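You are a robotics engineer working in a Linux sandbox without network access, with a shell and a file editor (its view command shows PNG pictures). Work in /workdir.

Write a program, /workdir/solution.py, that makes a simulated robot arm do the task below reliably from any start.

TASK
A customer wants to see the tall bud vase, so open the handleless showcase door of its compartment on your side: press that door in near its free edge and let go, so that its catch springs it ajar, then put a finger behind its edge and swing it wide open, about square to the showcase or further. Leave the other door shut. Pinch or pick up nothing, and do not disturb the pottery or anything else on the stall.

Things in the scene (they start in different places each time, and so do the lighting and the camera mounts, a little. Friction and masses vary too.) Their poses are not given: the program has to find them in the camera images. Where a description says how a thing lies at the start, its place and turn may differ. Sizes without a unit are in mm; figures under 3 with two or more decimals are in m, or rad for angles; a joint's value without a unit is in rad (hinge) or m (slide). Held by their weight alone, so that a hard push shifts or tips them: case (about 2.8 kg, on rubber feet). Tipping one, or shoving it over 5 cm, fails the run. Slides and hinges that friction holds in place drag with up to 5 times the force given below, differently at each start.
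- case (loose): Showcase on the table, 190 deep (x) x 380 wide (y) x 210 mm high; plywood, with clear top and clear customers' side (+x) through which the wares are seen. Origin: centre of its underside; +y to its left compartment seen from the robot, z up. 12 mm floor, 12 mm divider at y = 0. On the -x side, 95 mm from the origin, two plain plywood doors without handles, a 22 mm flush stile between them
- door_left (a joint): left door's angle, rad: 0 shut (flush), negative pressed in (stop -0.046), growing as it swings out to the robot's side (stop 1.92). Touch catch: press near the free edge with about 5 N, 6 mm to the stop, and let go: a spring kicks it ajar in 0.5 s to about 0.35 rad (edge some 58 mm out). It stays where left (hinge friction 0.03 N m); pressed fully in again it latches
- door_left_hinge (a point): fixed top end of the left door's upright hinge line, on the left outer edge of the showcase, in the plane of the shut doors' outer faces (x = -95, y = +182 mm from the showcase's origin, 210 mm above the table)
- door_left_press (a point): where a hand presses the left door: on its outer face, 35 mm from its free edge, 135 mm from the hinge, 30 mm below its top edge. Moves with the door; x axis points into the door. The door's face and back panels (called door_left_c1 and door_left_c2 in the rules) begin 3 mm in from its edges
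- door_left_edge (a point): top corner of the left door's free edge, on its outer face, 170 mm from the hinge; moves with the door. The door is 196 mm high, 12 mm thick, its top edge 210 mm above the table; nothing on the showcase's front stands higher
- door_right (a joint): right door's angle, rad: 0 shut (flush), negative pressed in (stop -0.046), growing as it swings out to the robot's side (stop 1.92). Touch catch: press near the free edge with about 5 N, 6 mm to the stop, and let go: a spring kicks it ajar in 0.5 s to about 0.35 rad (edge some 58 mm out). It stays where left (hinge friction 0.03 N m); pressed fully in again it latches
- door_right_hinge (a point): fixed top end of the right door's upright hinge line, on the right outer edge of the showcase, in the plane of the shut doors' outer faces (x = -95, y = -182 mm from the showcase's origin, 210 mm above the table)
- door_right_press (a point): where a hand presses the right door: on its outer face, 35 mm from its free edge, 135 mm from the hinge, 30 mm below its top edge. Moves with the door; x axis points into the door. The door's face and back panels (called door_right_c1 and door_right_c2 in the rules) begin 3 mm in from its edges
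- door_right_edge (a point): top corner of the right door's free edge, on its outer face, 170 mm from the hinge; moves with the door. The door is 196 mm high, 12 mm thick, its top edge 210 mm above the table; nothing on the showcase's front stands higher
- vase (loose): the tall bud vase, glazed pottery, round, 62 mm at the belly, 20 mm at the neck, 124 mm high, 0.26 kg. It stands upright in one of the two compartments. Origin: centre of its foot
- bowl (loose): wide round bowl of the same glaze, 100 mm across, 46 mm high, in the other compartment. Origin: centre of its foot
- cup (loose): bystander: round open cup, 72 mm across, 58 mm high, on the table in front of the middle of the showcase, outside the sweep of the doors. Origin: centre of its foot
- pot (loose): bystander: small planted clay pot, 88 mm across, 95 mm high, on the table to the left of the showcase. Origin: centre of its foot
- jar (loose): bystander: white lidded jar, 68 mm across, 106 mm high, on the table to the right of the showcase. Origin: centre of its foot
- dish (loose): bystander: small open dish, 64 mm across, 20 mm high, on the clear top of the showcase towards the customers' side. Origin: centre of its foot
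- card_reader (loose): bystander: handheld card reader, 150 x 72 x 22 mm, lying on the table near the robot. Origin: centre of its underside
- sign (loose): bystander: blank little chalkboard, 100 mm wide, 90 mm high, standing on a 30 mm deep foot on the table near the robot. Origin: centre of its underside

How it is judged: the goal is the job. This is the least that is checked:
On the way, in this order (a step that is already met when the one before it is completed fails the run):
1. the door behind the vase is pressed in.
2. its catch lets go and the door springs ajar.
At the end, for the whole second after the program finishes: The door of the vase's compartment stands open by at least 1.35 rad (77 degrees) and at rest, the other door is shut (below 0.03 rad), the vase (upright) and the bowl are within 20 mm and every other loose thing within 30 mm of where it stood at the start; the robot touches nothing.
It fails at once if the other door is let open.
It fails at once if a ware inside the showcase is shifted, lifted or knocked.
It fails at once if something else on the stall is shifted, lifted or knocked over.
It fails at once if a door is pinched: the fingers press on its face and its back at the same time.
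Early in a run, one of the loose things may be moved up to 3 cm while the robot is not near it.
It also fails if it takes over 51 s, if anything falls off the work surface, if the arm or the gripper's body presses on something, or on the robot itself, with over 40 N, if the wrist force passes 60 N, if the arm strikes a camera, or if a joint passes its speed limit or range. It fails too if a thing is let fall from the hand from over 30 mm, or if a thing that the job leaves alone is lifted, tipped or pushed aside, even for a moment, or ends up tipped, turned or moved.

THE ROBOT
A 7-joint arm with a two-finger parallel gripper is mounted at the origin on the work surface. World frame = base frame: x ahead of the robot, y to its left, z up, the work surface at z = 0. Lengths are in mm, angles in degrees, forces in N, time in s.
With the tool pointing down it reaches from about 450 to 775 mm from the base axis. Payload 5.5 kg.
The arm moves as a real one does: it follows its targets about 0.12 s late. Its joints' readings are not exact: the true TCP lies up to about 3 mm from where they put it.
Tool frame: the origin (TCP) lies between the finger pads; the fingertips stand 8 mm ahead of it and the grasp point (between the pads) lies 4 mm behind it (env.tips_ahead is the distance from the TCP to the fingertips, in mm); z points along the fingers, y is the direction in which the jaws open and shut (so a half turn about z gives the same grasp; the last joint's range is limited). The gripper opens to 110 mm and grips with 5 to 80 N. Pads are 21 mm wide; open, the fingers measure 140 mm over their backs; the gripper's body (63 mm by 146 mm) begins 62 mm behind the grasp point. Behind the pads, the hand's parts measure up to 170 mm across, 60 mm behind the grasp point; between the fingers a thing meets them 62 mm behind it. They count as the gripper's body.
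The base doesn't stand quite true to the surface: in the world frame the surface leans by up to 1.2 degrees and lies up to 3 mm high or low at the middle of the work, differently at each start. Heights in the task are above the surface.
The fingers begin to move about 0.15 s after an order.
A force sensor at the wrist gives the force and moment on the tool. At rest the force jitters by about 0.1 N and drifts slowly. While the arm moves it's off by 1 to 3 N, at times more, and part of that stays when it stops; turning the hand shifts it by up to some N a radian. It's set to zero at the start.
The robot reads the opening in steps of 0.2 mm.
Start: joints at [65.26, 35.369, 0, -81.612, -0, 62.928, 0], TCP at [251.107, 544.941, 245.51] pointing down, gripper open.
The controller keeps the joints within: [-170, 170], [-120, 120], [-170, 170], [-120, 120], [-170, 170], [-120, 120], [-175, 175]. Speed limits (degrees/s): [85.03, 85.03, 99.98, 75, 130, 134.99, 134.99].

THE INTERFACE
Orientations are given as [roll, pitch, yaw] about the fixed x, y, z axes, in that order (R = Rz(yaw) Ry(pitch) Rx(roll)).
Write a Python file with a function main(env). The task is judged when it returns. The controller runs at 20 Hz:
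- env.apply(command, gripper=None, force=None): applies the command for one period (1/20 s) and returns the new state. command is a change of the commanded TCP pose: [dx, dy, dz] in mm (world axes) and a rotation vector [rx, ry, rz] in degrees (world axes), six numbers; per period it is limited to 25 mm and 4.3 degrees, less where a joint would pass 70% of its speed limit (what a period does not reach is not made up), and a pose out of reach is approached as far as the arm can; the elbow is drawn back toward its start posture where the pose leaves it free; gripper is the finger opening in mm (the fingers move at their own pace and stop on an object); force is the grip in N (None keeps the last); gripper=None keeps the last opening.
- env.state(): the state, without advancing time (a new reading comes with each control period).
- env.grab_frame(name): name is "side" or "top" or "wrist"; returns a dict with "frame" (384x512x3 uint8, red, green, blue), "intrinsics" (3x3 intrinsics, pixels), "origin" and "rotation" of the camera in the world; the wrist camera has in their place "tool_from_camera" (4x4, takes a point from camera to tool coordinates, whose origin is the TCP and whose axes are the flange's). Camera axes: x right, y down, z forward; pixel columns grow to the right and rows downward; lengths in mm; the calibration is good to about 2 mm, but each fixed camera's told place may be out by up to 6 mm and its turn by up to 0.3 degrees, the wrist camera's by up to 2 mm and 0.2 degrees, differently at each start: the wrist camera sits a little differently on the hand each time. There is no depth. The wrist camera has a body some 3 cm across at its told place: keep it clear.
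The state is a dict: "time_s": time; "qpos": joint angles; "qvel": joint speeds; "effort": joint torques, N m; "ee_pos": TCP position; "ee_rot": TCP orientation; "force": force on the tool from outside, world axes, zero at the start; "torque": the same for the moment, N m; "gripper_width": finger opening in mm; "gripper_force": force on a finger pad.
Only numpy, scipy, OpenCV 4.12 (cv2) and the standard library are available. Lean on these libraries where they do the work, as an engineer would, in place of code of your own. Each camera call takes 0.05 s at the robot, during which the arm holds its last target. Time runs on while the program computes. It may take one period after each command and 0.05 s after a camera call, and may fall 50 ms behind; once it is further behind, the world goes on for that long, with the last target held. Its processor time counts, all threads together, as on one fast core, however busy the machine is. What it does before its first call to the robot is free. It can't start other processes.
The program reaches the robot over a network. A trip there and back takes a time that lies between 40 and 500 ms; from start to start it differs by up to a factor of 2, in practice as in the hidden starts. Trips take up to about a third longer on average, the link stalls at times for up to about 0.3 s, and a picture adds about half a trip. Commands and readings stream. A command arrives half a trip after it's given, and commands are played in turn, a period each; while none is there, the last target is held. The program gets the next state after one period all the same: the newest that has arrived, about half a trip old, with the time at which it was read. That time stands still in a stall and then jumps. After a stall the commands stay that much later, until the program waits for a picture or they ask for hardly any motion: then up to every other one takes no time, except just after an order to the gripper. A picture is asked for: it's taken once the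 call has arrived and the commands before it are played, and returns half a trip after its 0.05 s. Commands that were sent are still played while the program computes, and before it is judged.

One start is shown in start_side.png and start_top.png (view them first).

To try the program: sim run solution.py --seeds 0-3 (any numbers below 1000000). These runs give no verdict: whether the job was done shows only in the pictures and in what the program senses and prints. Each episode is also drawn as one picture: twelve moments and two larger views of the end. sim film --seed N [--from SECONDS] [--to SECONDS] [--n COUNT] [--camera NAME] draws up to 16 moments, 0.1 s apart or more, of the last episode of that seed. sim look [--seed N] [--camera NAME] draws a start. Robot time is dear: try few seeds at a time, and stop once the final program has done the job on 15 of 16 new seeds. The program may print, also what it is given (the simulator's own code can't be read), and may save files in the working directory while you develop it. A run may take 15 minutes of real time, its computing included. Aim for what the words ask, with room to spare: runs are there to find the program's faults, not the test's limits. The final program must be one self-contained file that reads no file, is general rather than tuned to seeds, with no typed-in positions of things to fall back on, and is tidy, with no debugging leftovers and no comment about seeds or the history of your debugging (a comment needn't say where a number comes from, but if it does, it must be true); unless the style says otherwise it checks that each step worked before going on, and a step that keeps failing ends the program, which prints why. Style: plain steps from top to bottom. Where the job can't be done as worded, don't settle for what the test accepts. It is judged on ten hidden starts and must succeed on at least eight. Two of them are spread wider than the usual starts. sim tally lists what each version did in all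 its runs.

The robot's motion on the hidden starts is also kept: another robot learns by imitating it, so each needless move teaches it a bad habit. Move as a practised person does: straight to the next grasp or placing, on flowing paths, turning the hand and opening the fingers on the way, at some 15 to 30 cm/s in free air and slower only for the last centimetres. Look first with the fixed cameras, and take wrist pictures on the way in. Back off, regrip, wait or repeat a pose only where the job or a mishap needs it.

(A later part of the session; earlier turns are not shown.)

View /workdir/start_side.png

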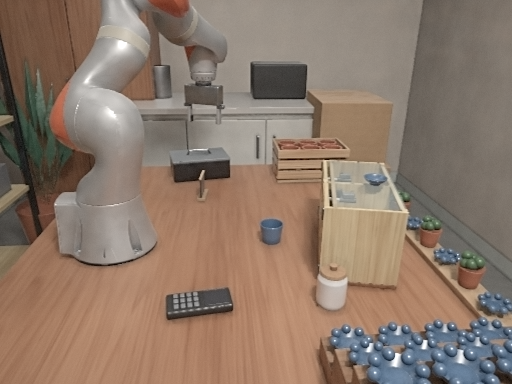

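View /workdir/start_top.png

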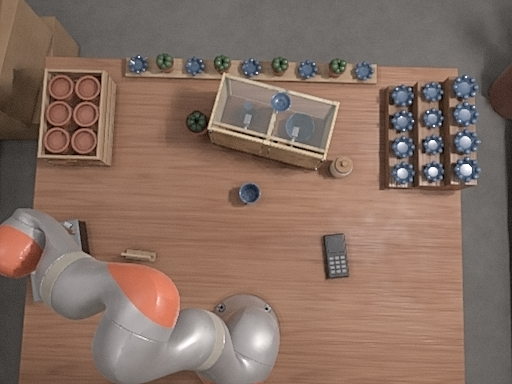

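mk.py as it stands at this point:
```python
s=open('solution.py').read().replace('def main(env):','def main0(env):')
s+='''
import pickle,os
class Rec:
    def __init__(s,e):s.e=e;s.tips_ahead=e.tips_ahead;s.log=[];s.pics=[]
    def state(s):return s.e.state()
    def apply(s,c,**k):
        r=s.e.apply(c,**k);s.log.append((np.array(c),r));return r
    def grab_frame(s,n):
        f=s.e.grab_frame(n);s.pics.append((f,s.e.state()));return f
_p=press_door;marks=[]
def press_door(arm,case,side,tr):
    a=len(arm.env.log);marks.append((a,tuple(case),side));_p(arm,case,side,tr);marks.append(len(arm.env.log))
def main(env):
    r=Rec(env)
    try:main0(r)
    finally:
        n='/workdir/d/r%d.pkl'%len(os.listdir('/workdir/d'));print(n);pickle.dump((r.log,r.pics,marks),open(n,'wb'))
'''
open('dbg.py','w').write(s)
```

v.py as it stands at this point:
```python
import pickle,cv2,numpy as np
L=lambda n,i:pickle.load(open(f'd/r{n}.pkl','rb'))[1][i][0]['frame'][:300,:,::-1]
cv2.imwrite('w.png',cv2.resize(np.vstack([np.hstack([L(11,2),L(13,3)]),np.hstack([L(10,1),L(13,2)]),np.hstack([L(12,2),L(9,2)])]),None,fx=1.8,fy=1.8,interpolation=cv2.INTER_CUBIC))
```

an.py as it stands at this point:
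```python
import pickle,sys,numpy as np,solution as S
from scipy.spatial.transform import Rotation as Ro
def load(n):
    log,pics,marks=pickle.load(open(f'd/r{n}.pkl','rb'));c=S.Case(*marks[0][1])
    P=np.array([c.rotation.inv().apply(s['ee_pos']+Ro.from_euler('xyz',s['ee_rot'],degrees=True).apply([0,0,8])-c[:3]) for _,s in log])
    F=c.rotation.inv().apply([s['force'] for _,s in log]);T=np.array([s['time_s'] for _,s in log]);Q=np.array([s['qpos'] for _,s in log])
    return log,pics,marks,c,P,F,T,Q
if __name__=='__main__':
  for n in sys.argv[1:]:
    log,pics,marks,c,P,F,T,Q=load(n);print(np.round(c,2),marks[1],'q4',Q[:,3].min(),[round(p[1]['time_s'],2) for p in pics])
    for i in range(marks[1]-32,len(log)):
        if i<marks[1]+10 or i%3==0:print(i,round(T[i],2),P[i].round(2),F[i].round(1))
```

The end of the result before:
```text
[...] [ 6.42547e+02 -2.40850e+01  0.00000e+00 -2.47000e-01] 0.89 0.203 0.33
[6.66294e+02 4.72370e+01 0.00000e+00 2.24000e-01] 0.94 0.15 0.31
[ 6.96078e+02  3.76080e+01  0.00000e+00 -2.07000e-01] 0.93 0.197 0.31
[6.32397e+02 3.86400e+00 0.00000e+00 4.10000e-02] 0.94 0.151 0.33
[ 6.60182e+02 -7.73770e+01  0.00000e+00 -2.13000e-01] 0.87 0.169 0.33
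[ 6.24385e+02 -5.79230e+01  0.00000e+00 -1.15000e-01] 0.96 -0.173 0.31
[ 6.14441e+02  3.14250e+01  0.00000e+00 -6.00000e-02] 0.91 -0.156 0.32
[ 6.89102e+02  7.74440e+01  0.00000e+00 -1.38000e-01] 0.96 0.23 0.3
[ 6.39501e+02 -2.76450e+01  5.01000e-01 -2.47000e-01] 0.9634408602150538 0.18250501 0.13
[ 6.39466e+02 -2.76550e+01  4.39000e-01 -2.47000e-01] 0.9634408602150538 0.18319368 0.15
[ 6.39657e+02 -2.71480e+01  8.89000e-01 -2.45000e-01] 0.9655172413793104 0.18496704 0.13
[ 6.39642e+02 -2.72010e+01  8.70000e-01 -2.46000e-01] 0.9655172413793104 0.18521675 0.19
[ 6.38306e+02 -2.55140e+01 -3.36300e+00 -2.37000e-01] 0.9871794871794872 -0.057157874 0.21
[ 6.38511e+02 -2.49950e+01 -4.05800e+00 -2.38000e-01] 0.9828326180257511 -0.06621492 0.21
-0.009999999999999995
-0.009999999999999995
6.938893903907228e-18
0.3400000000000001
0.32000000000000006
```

```bash
cd /workdir; sim run solution.py --seeds 100-107
```

```text
seed 100: ran (11.82 s, 0.28 s of it while the program computed)
  peaks (forces smoothed over 0.04 s; joint_speed as a share of its limit): {'wrist_N': 7.16, 'joint_speed': 0.36}
  printed:
    the vase is behind the left door
    after the press the door stands at 0.33 rad
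    after the swing the door stands at 1.66 rad
    done: the door is open
seed 101: ran (12.77 s, 0.31 s of it while the program computed)
  peaks (forces smoothed over 0.04 s; joint_speed as a share of its limit): {'wrist_N': 7.64, 'joint_speed': 0.42}
  printed:
    the vase is behind the right door
    after the press the door stands at 0.21 rad
    after the swing the door stands at 1.64 rad
    done: the door is open
seed 102: ran (12.24 s, 0.33 s of it while the program computed)
  peaks (forces smoothed over 0.04 s; joint_speed as a share of its limit): {'wrist_N': 7.45, 'joint_speed': 0.44}
  printed:
    the vase is behind the right door
    after the press the door stands at 0.30 rad
    after the swing the door stands at 1.65 rad
    done: the door is open
seed 103: ran (12.07 s, 0.42 s of it while the program computed)
  peaks (forces smoothed over 0.04 s; joint_speed as a share of its limit): {'wrist_N': 7.67, 'joint_speed': 0.36}
  printed:
    the vase is behind the left door
    after the press the door stands at 0.30 rad
    after the swing the door stands at 1.64 rad
    done: the door is open
seed 104: ran (11.8 s, 0.27 s of it while the program computed)
  peaks (forces smoothed over 0.04 s; joint_speed as a share of its limit): {'wrist_N': 7.19, 'joint_speed': 0.38}
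  printed:
    the vase is behind the left door
    after the press the door stands at 0.33 rad
    after the swing the door stands at 1.64 rad
    done: the door is open
seed 105: ran (11.36 s, 0.28 s of it while the program computed)
  peaks (forces smoothed over 0.04 s; joint_speed as a share of its limit): {'wrist_N': 7.76, 'joint_speed': 0.35}
  printed:
    the vase is behind the right door
    after the press the door stands at 0.29 rad
    after the swing the door stands at 1.68 rad
    done: the door is open
seed 106: ran (12.53 s, 0.3 s of it while the program computed)
  peaks (forces smoothed over 0.04 s; joint_speed as a share of its limit): {'wrist_N': 13.5, 'joint_speed': 0.39}
  printed:
    the vase is behind the left door
    after the press the door stands at 0.34 rad
    after the swing the door stands at 1.65 rad
    done: the door is open
seed 107: ran (12.49 s, 0.33 s of it while the program computed)
  peaks (forces smoothed over 0.04 s; joint_speed as a share of its limit): {'wrist_N': 6.67, 'joint_speed': 0.42}
  printed:
    the vase is behind the right door
    after the press the door stands at 0.29 rad
    after the swing the door stands at 1.65 rad
    done: the door is open
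seed 100 drawn, picture: /workdir/pics/film_22_100.png
seed 101 drawn, picture: /workdir/pics/film_22_101.png
seed 102 drawn, picture: /workdir/pics/film_22_102.png
seed 103 drawn, picture: /workdir/pics/film_22_103.png
seed 104 drawn, picture: /workdir/pics/film_22_104.png
seed 105 drawn, picture: /workdir/pics/film_22_105.png
seed 106 drawn, picture: /workdir/pics/film_22_106.png
seed 107 drawn, picture: /workdir/pics/film_22_107.png
8 run
```

```bash
cd /workdir; sim film --seed 101 --from 7.2 --to 8.7 --n 4 --camera wrist; sim film --seed 106 --from 5.4 --to 9.2 --n 16 --camera wrist; sim tally | tail -3
```

```text
picture: /workdir/pics/part_1_101.png
picture: /workdir/pics/part_2_106.png
version 3, dbg.py: 2 runs, on seeds 1,5; peak wrist force 8 N, highest fall 0 mm, largest shift of a thing to be left alone 0 mm
version 4, dbg.py: 3 runs, on seeds 3,6-7; peak wrist force 8 N, highest fall 0 mm, largest shift of a thing to be left alone 0 mm
version 5, solution.py as it stands: 8 runs, on seeds 100-107; peak wrist force 14 N, highest fall 0 mm, largest shift of a thing to be left alone 2 mm
```

View /workdir/pics/part_1_101.png

View /workdir/pics/part_2_106.png

```bash
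cd /workdir; python3 mk.py; sim run dbg.py --seeds 101,106
```

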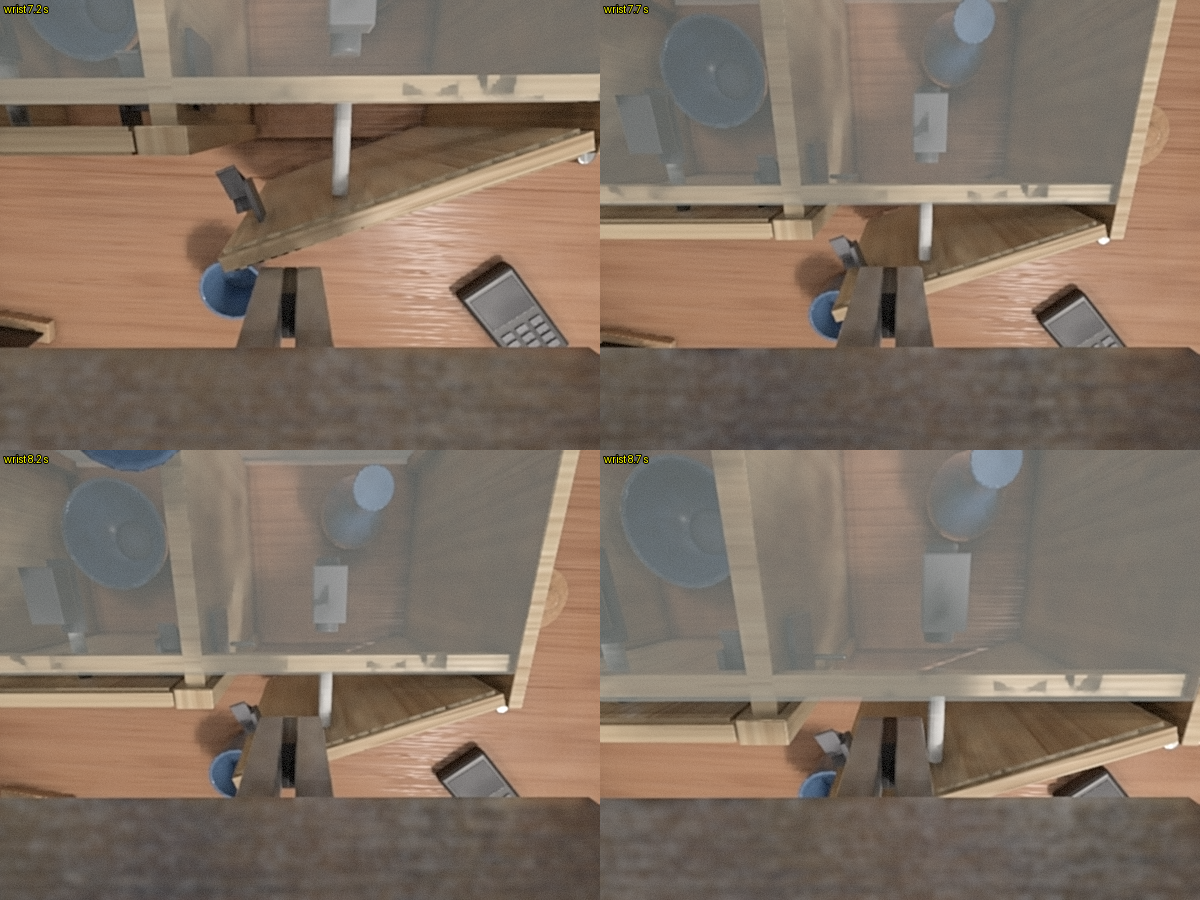

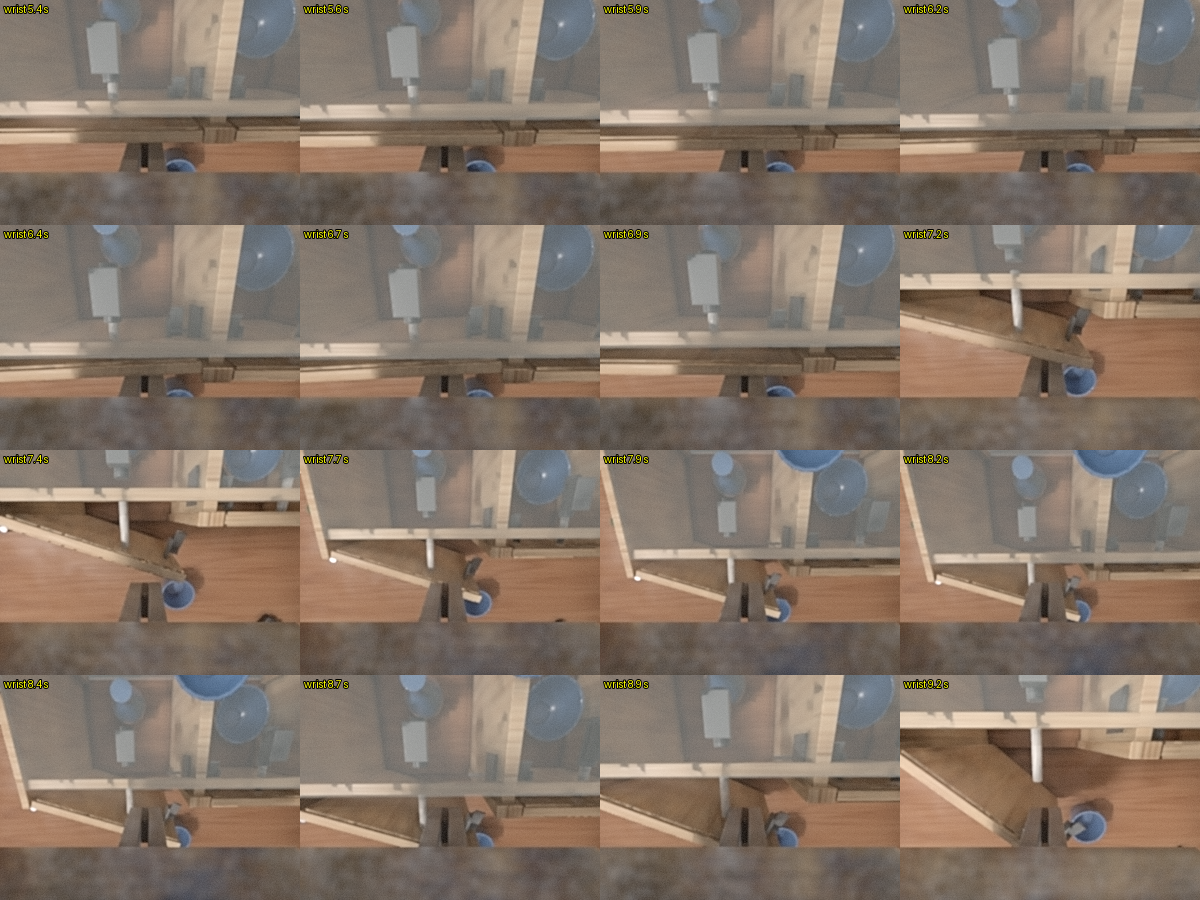

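```text
seed 101: ran (12.77 s, 0.36 s of it while the program computed)
  peaks (forces smoothed over 0.04 s; joint_speed as a share of its limit): {'wrist_N': 7.72, 'joint_speed': 0.42}
  printed:
    the vase is behind the right door
    after the press the door stands at 0.21 rad
    after the swing the door stands at 1.64 rad
    done: the door is open
    /workdir/d/r15.pkl
seed 106: ran (12.27 s, 0.33 s of it while the program computed)
  peaks (forces smoothed over 0.04 s; joint_speed as a share of its limit): {'wrist_N': 7.98, 'joint_speed': 0.39}
  printed:
    the vase is behind the left door
    after the press the door stands at 0.31 rad
    after the swing the door stands at 1.64 rad
    done: the door is open
    /workdir/d/r14.pkl
seed 101 drawn, picture: /workdir/pics/film_24_101.png
seed 106 drawn, picture: /workdir/pics/film_24_106.png
2 run
```

```bash
cd /workdir; cat > v.py <<'E'
import numpy as np,solution as S,an,cv2
class E:
    def __init__(s,f,st=None):s.f=f;s.s=st
    def grab_frame(s,n):return s.f
    def state(s):return s.s
ims=[]
for n in (15,14,11,13):
    log,pics,marks,c,P,F,T,Q=an.load(n);side=marks[0][2]
    v=S.wrist_view(E(*pics[2]));print(n,np.round(c,2),np.round(S.refine_case(v,c,1.5,(-5,0,5))[0],2))
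    col=v.colours(c.world(S.grid(np.arange(-50,-170,-.25),np.arange(30,-200,-.25)*-side,210)))
    im=np.nan_to_num(np.exp(col)-10).astype('u1')[:,:,::-1].copy();cv2.circle(im,(212*4,45*4),4,(0,0,255))
    y=cv2.cvtColor(np.clip(np.nan_to_num(S.yellowness(col))*1200+128,0,255).astype('u1'),cv2.COLOR_GRAY2BGR);ims.append(np.hstack([im,y]))
    print(np.diff(T[marks[0][0]:marks[1]]).max())
cv2.imwrite('w.png',np.vstack(ims))
E
python3 v.py; python3 an.py 14 | head -45
```

View /workdir/w.png

```text
15 [ 5.9768e+02 -3.3850e+01  1.4000e+00  4.0000e-02] [ 5.9882e+02 -3.1490e+01  1.2000e+00  3.0000e-02]
0.1583000000000001
14 [ 6.9258e+02 -5.8090e+01  3.3900e+00 -3.0000e-02] [ 6.9351e+02 -5.5240e+01  3.4300e+00 -2.0000e-02]
0.2833000000000001
11 [ 6.9305e+02  7.4580e+01  1.8400e+00 -1.5000e-01] [ 6.9269e+02  7.7310e+01  2.2500e+00 -1.4000e-01]
0.05830000000000002
13 [6.37e+02 4.01e+00 4.00e-02 3.00e-02] [6.3687e+02 6.4200e+00 4.0000e-02 3.0000e-02]
0.06660000000000021
[ 6.9258e+02 -5.8090e+01  3.3900e+00 -3.0000e-02] 108 q4 -104.87977479697753 [0.1, 3.38, 7.8, 10.96]
76 4.58 [-122.9    47.    185.14] [ 1.8 -0.4 -1.8]
77 4.62 [-121.29   47.    182.41] [ 1.9 -1.1 -1.2]
78 4.67 [-120.19   47.01  181.16] [ 1.9 -1.3 -0.9]
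79 4.72 [-119.19   47.    180.38] [ 1.8 -1.  -0.2]
80 4.77 [-118.69   46.99  180.16] [ 1.6 -1.3 -0.1]
81 4.82 [-118.26   47.    180.05] [ 1.7 -1.1  0.1]
82 4.88 [-117.81   47.    180.01] [ 1.6 -0.8  0.3]
83 4.92 [-117.31   47.    180.01] [ 1.5 -1.1  0.2]
84 4.97 [-116.85   47.    180.  ] [ 1.9 -1.   0.3]
85 5.03 [-116.16   46.99  180.  ] [ 1.7 -0.9  0.2]
86 5.07 [-115.67   47.    180.  ] [ 1.9 -1.1  0.3]
87 5.12 [-114.98   47.    180.  ] [ 2.  -1.1  0.2]
88 5.18 [-114.37   47.    180.  ] [ 1.6 -0.7  0.1]
89 5.22 [-113.77   47.    180.  ] [ 1.7 -0.9 -0. ]
90 5.28 [-113.17   47.    179.99] [ 1.7 -0.6  0.2]
91 5.32 [-112.67   47.    180.  ] [ 1.6 -0.7  0.1]
92 5.37 [-112.08   47.01  179.99] [ 1.4 -0.6  0.2]
93 5.42 [-111.37   47.01  180.  ] [ 1.6 -0.8  0.1]
94 5.48 [-110.78   46.99  180.  ] [ 1.5 -0.6 -0.3]
95 5.52 [-110.17   47.    180.  ] [ 1.4 -0.8  0.2]
96 5.57 [-109.67   47.    180.01] [ 1.6 -0.7  0. ]
97 5.62 [-108.98   47.01  180.  ] [ 1.6 -0.8  0.2]
98 5.68 [-108.38   47.01  180.  ] [ 1.6 -0.8  0.3]
99 5.72 [-107.78   47.    180.  ] [ 1.6 -1.2 -0.2]
100 5.77 [-107.36   47.    179.99] [-3.2 -1.1  2.5]
101 5.82 [-106.9    46.99  179.97] [-4.6 -1.1  3.9]
102 5.88 [-106.34   46.98  179.97] [-5.  -1.2  4.1]
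103 5.92 [-105.75   46.99  179.97] [-4.5 -1.5  4. ]
104 5.98 [-105.16   46.99  179.97] [-4.8 -0.8  3.9]
105 6.02 [-104.56   47.    179.97] [-5.2 -0.9  4.4]
106 6.08 [-103.96   47.02  179.98] [-4.7 -0.8  4.3]
107 6.12 [-103.34   47.04  179.98] [-4.3 -1.1  4.3]
108 6.18 [-102.76   47.05  179.98] [-4.8 -0.4  4.5]
109 6.22 [-102.2    47.07  179.98] [-4.4 -0.1  4.3]
110 6.28 [-101.84   47.08  179.99] [-4.8  0.2  4.5]
111 6.32 [-101.66   47.09  179.99] [-4.8 -0.   4.6]
112 6.38 [-101.6    47.09  179.98] [-4.8  0.1  4.4]
113 6.42 [-101.6    47.09  179.99] [-4.2  0.2  4.1]
114 6.48 [-101.82   47.09  180.  ] [-2.   0.2  2.9]
115 6.52 [-102.72   47.08  179.96] [-1.1 -0.2  1.8]
116 6.58 [-104.45   47.05  180.01] [ 0.4 -0.7  0.8]
117 6.62 [-107.48   47.02  180.1 ] [ 1.3 -0.8 -1.7]
120 6.78 [-123.75   47.26  182.16] [ 2.3 -0.5 -0.6]
123 6.92 [-144.3    47.85  189.55] [ 0.7 -0.9 -0.6]
```

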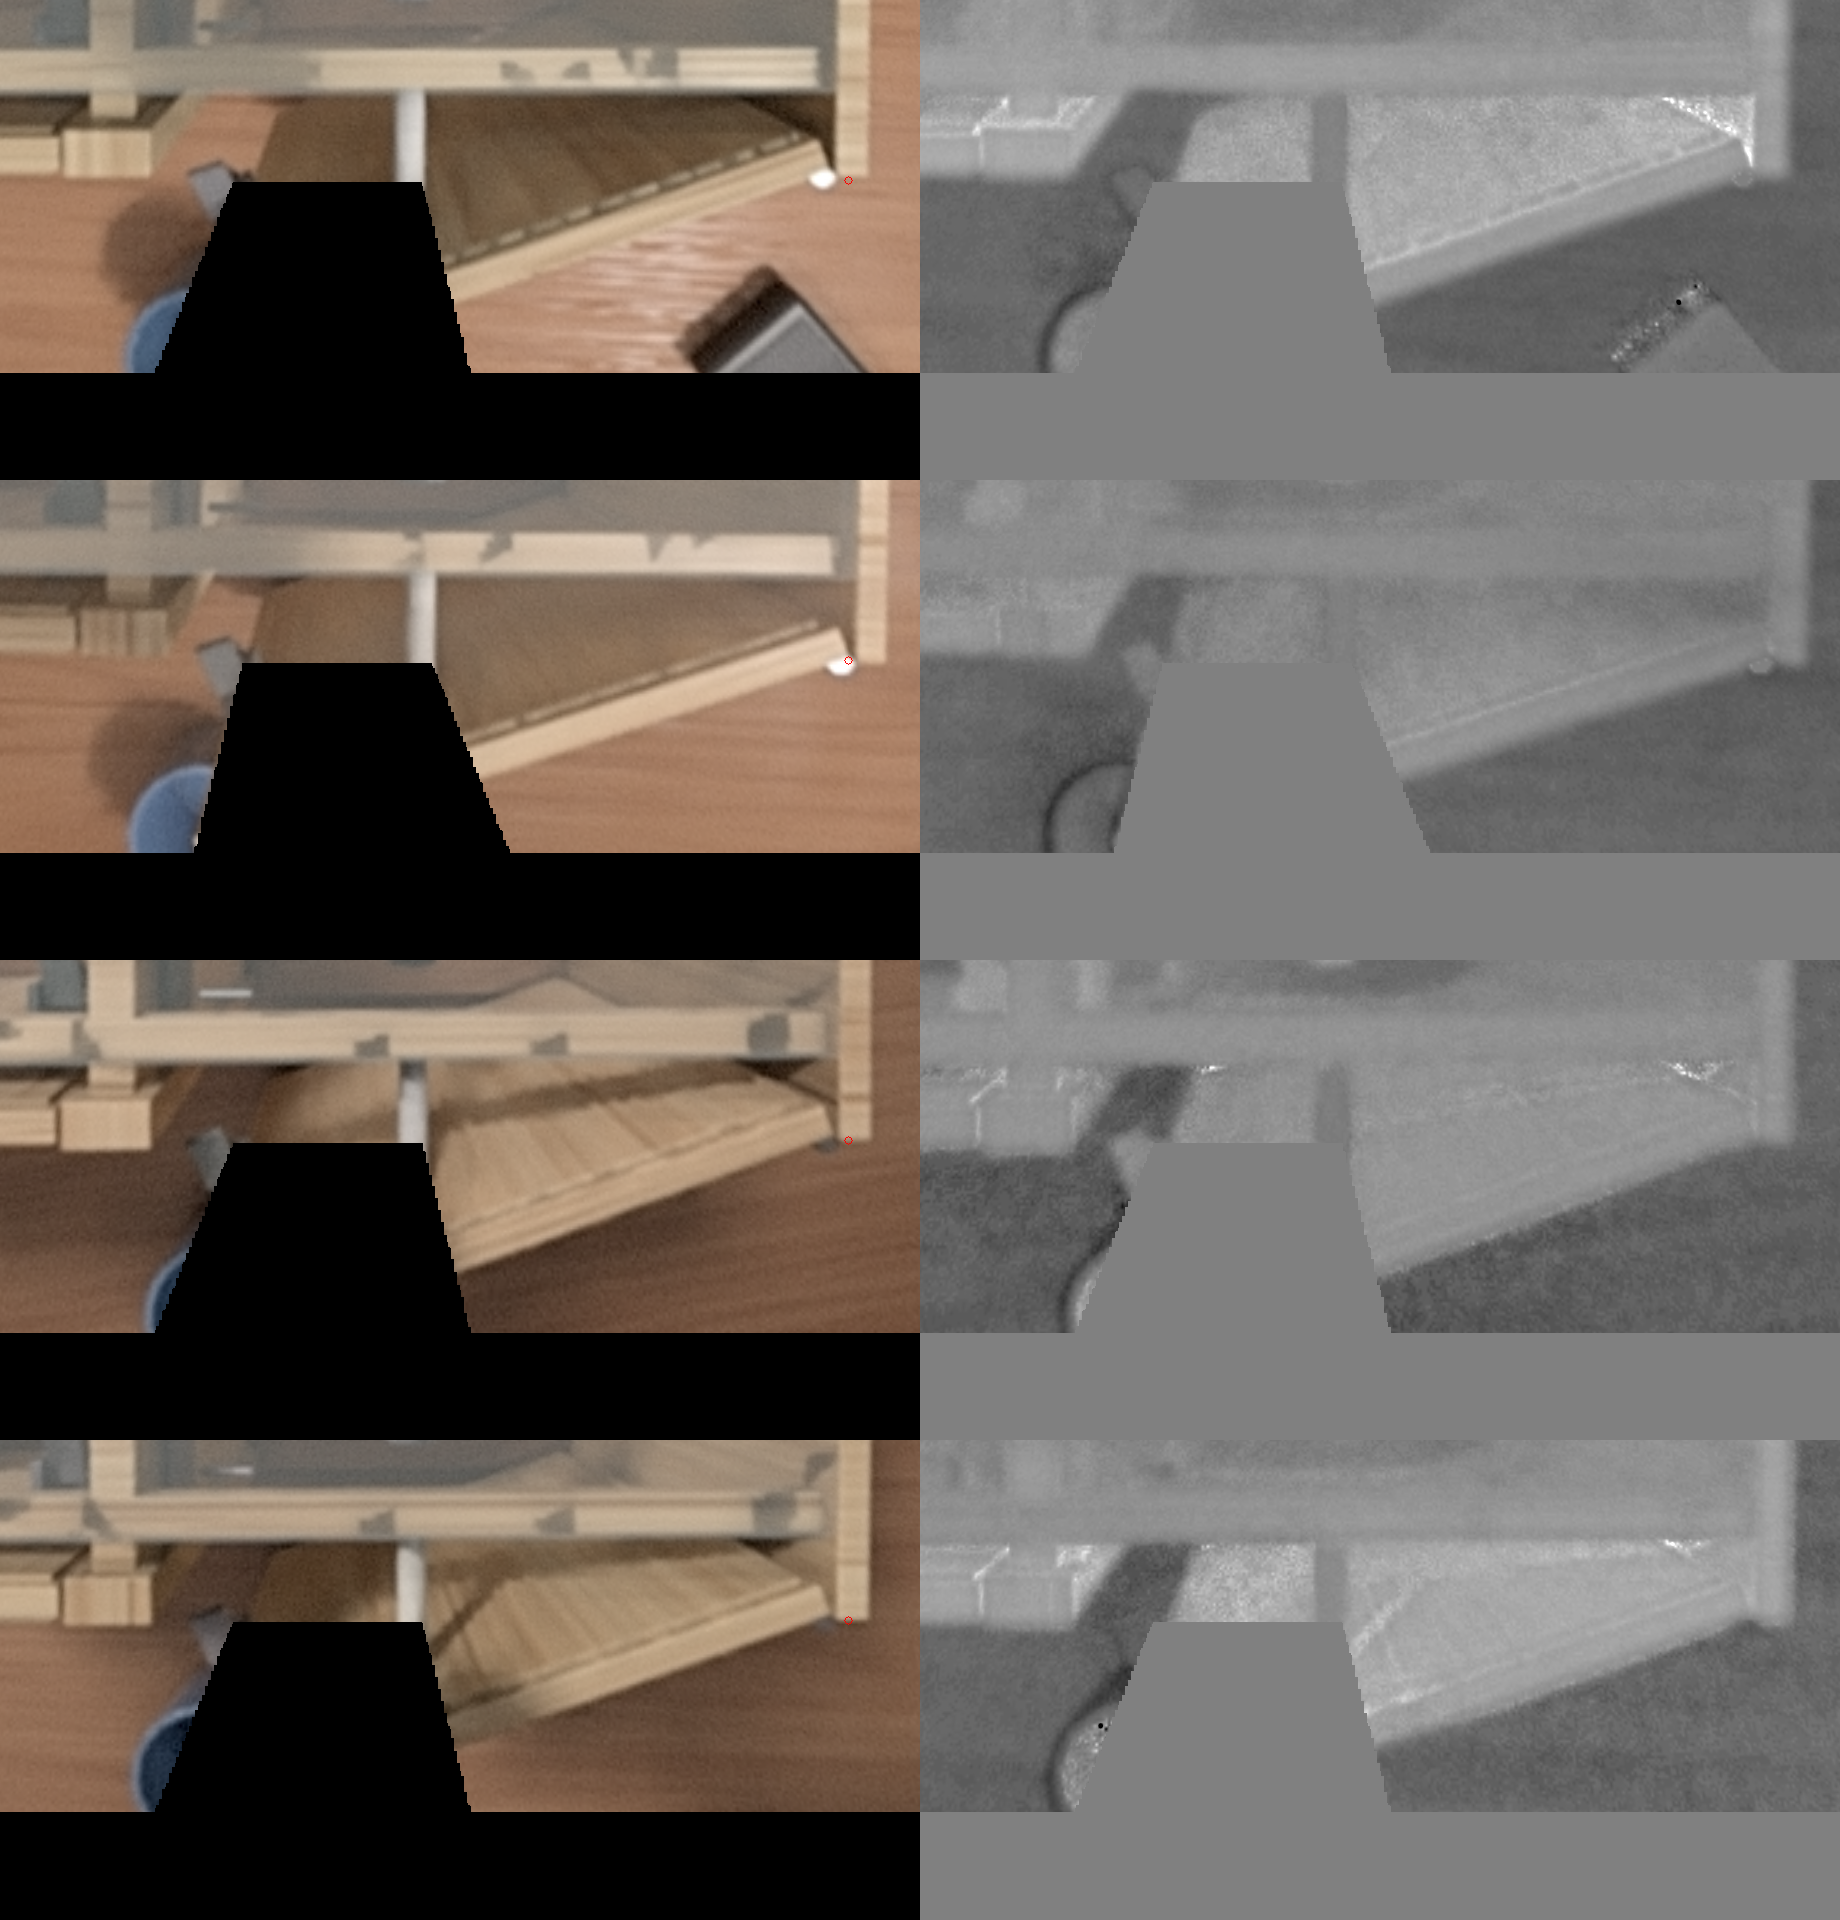

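```bash
cd /workdir; sim tally | tail -2; cat > ends.py <<'E'
import cv2,sys,numpy as np
ims=[cv2.resize(cv2.imread(f)[675:],None,fx=.8,fy=.8,interpolation=cv2.INTER_AREA) for f in sys.argv[1:]]
cv2.imwrite('w.png',np.vstack([np.hstack(ims[i:i+2]) for i in range(0,len(ims),2)]))
E
python3 ends.py pics/film_22_10*.png
```

View /workdir/w.png

```text
version 5, solution.py as it stands: 8 runs, on seeds 100-107; peak wrist force 14 N, highest fall 0 mm, largest shift of a thing to be left alone 2 mm
version 6, dbg.py: 2 runs, on seeds 101,106; peak wrist force 8 N, highest fall 0 mm, largest shift of a thing to be left alone 0 mm
```

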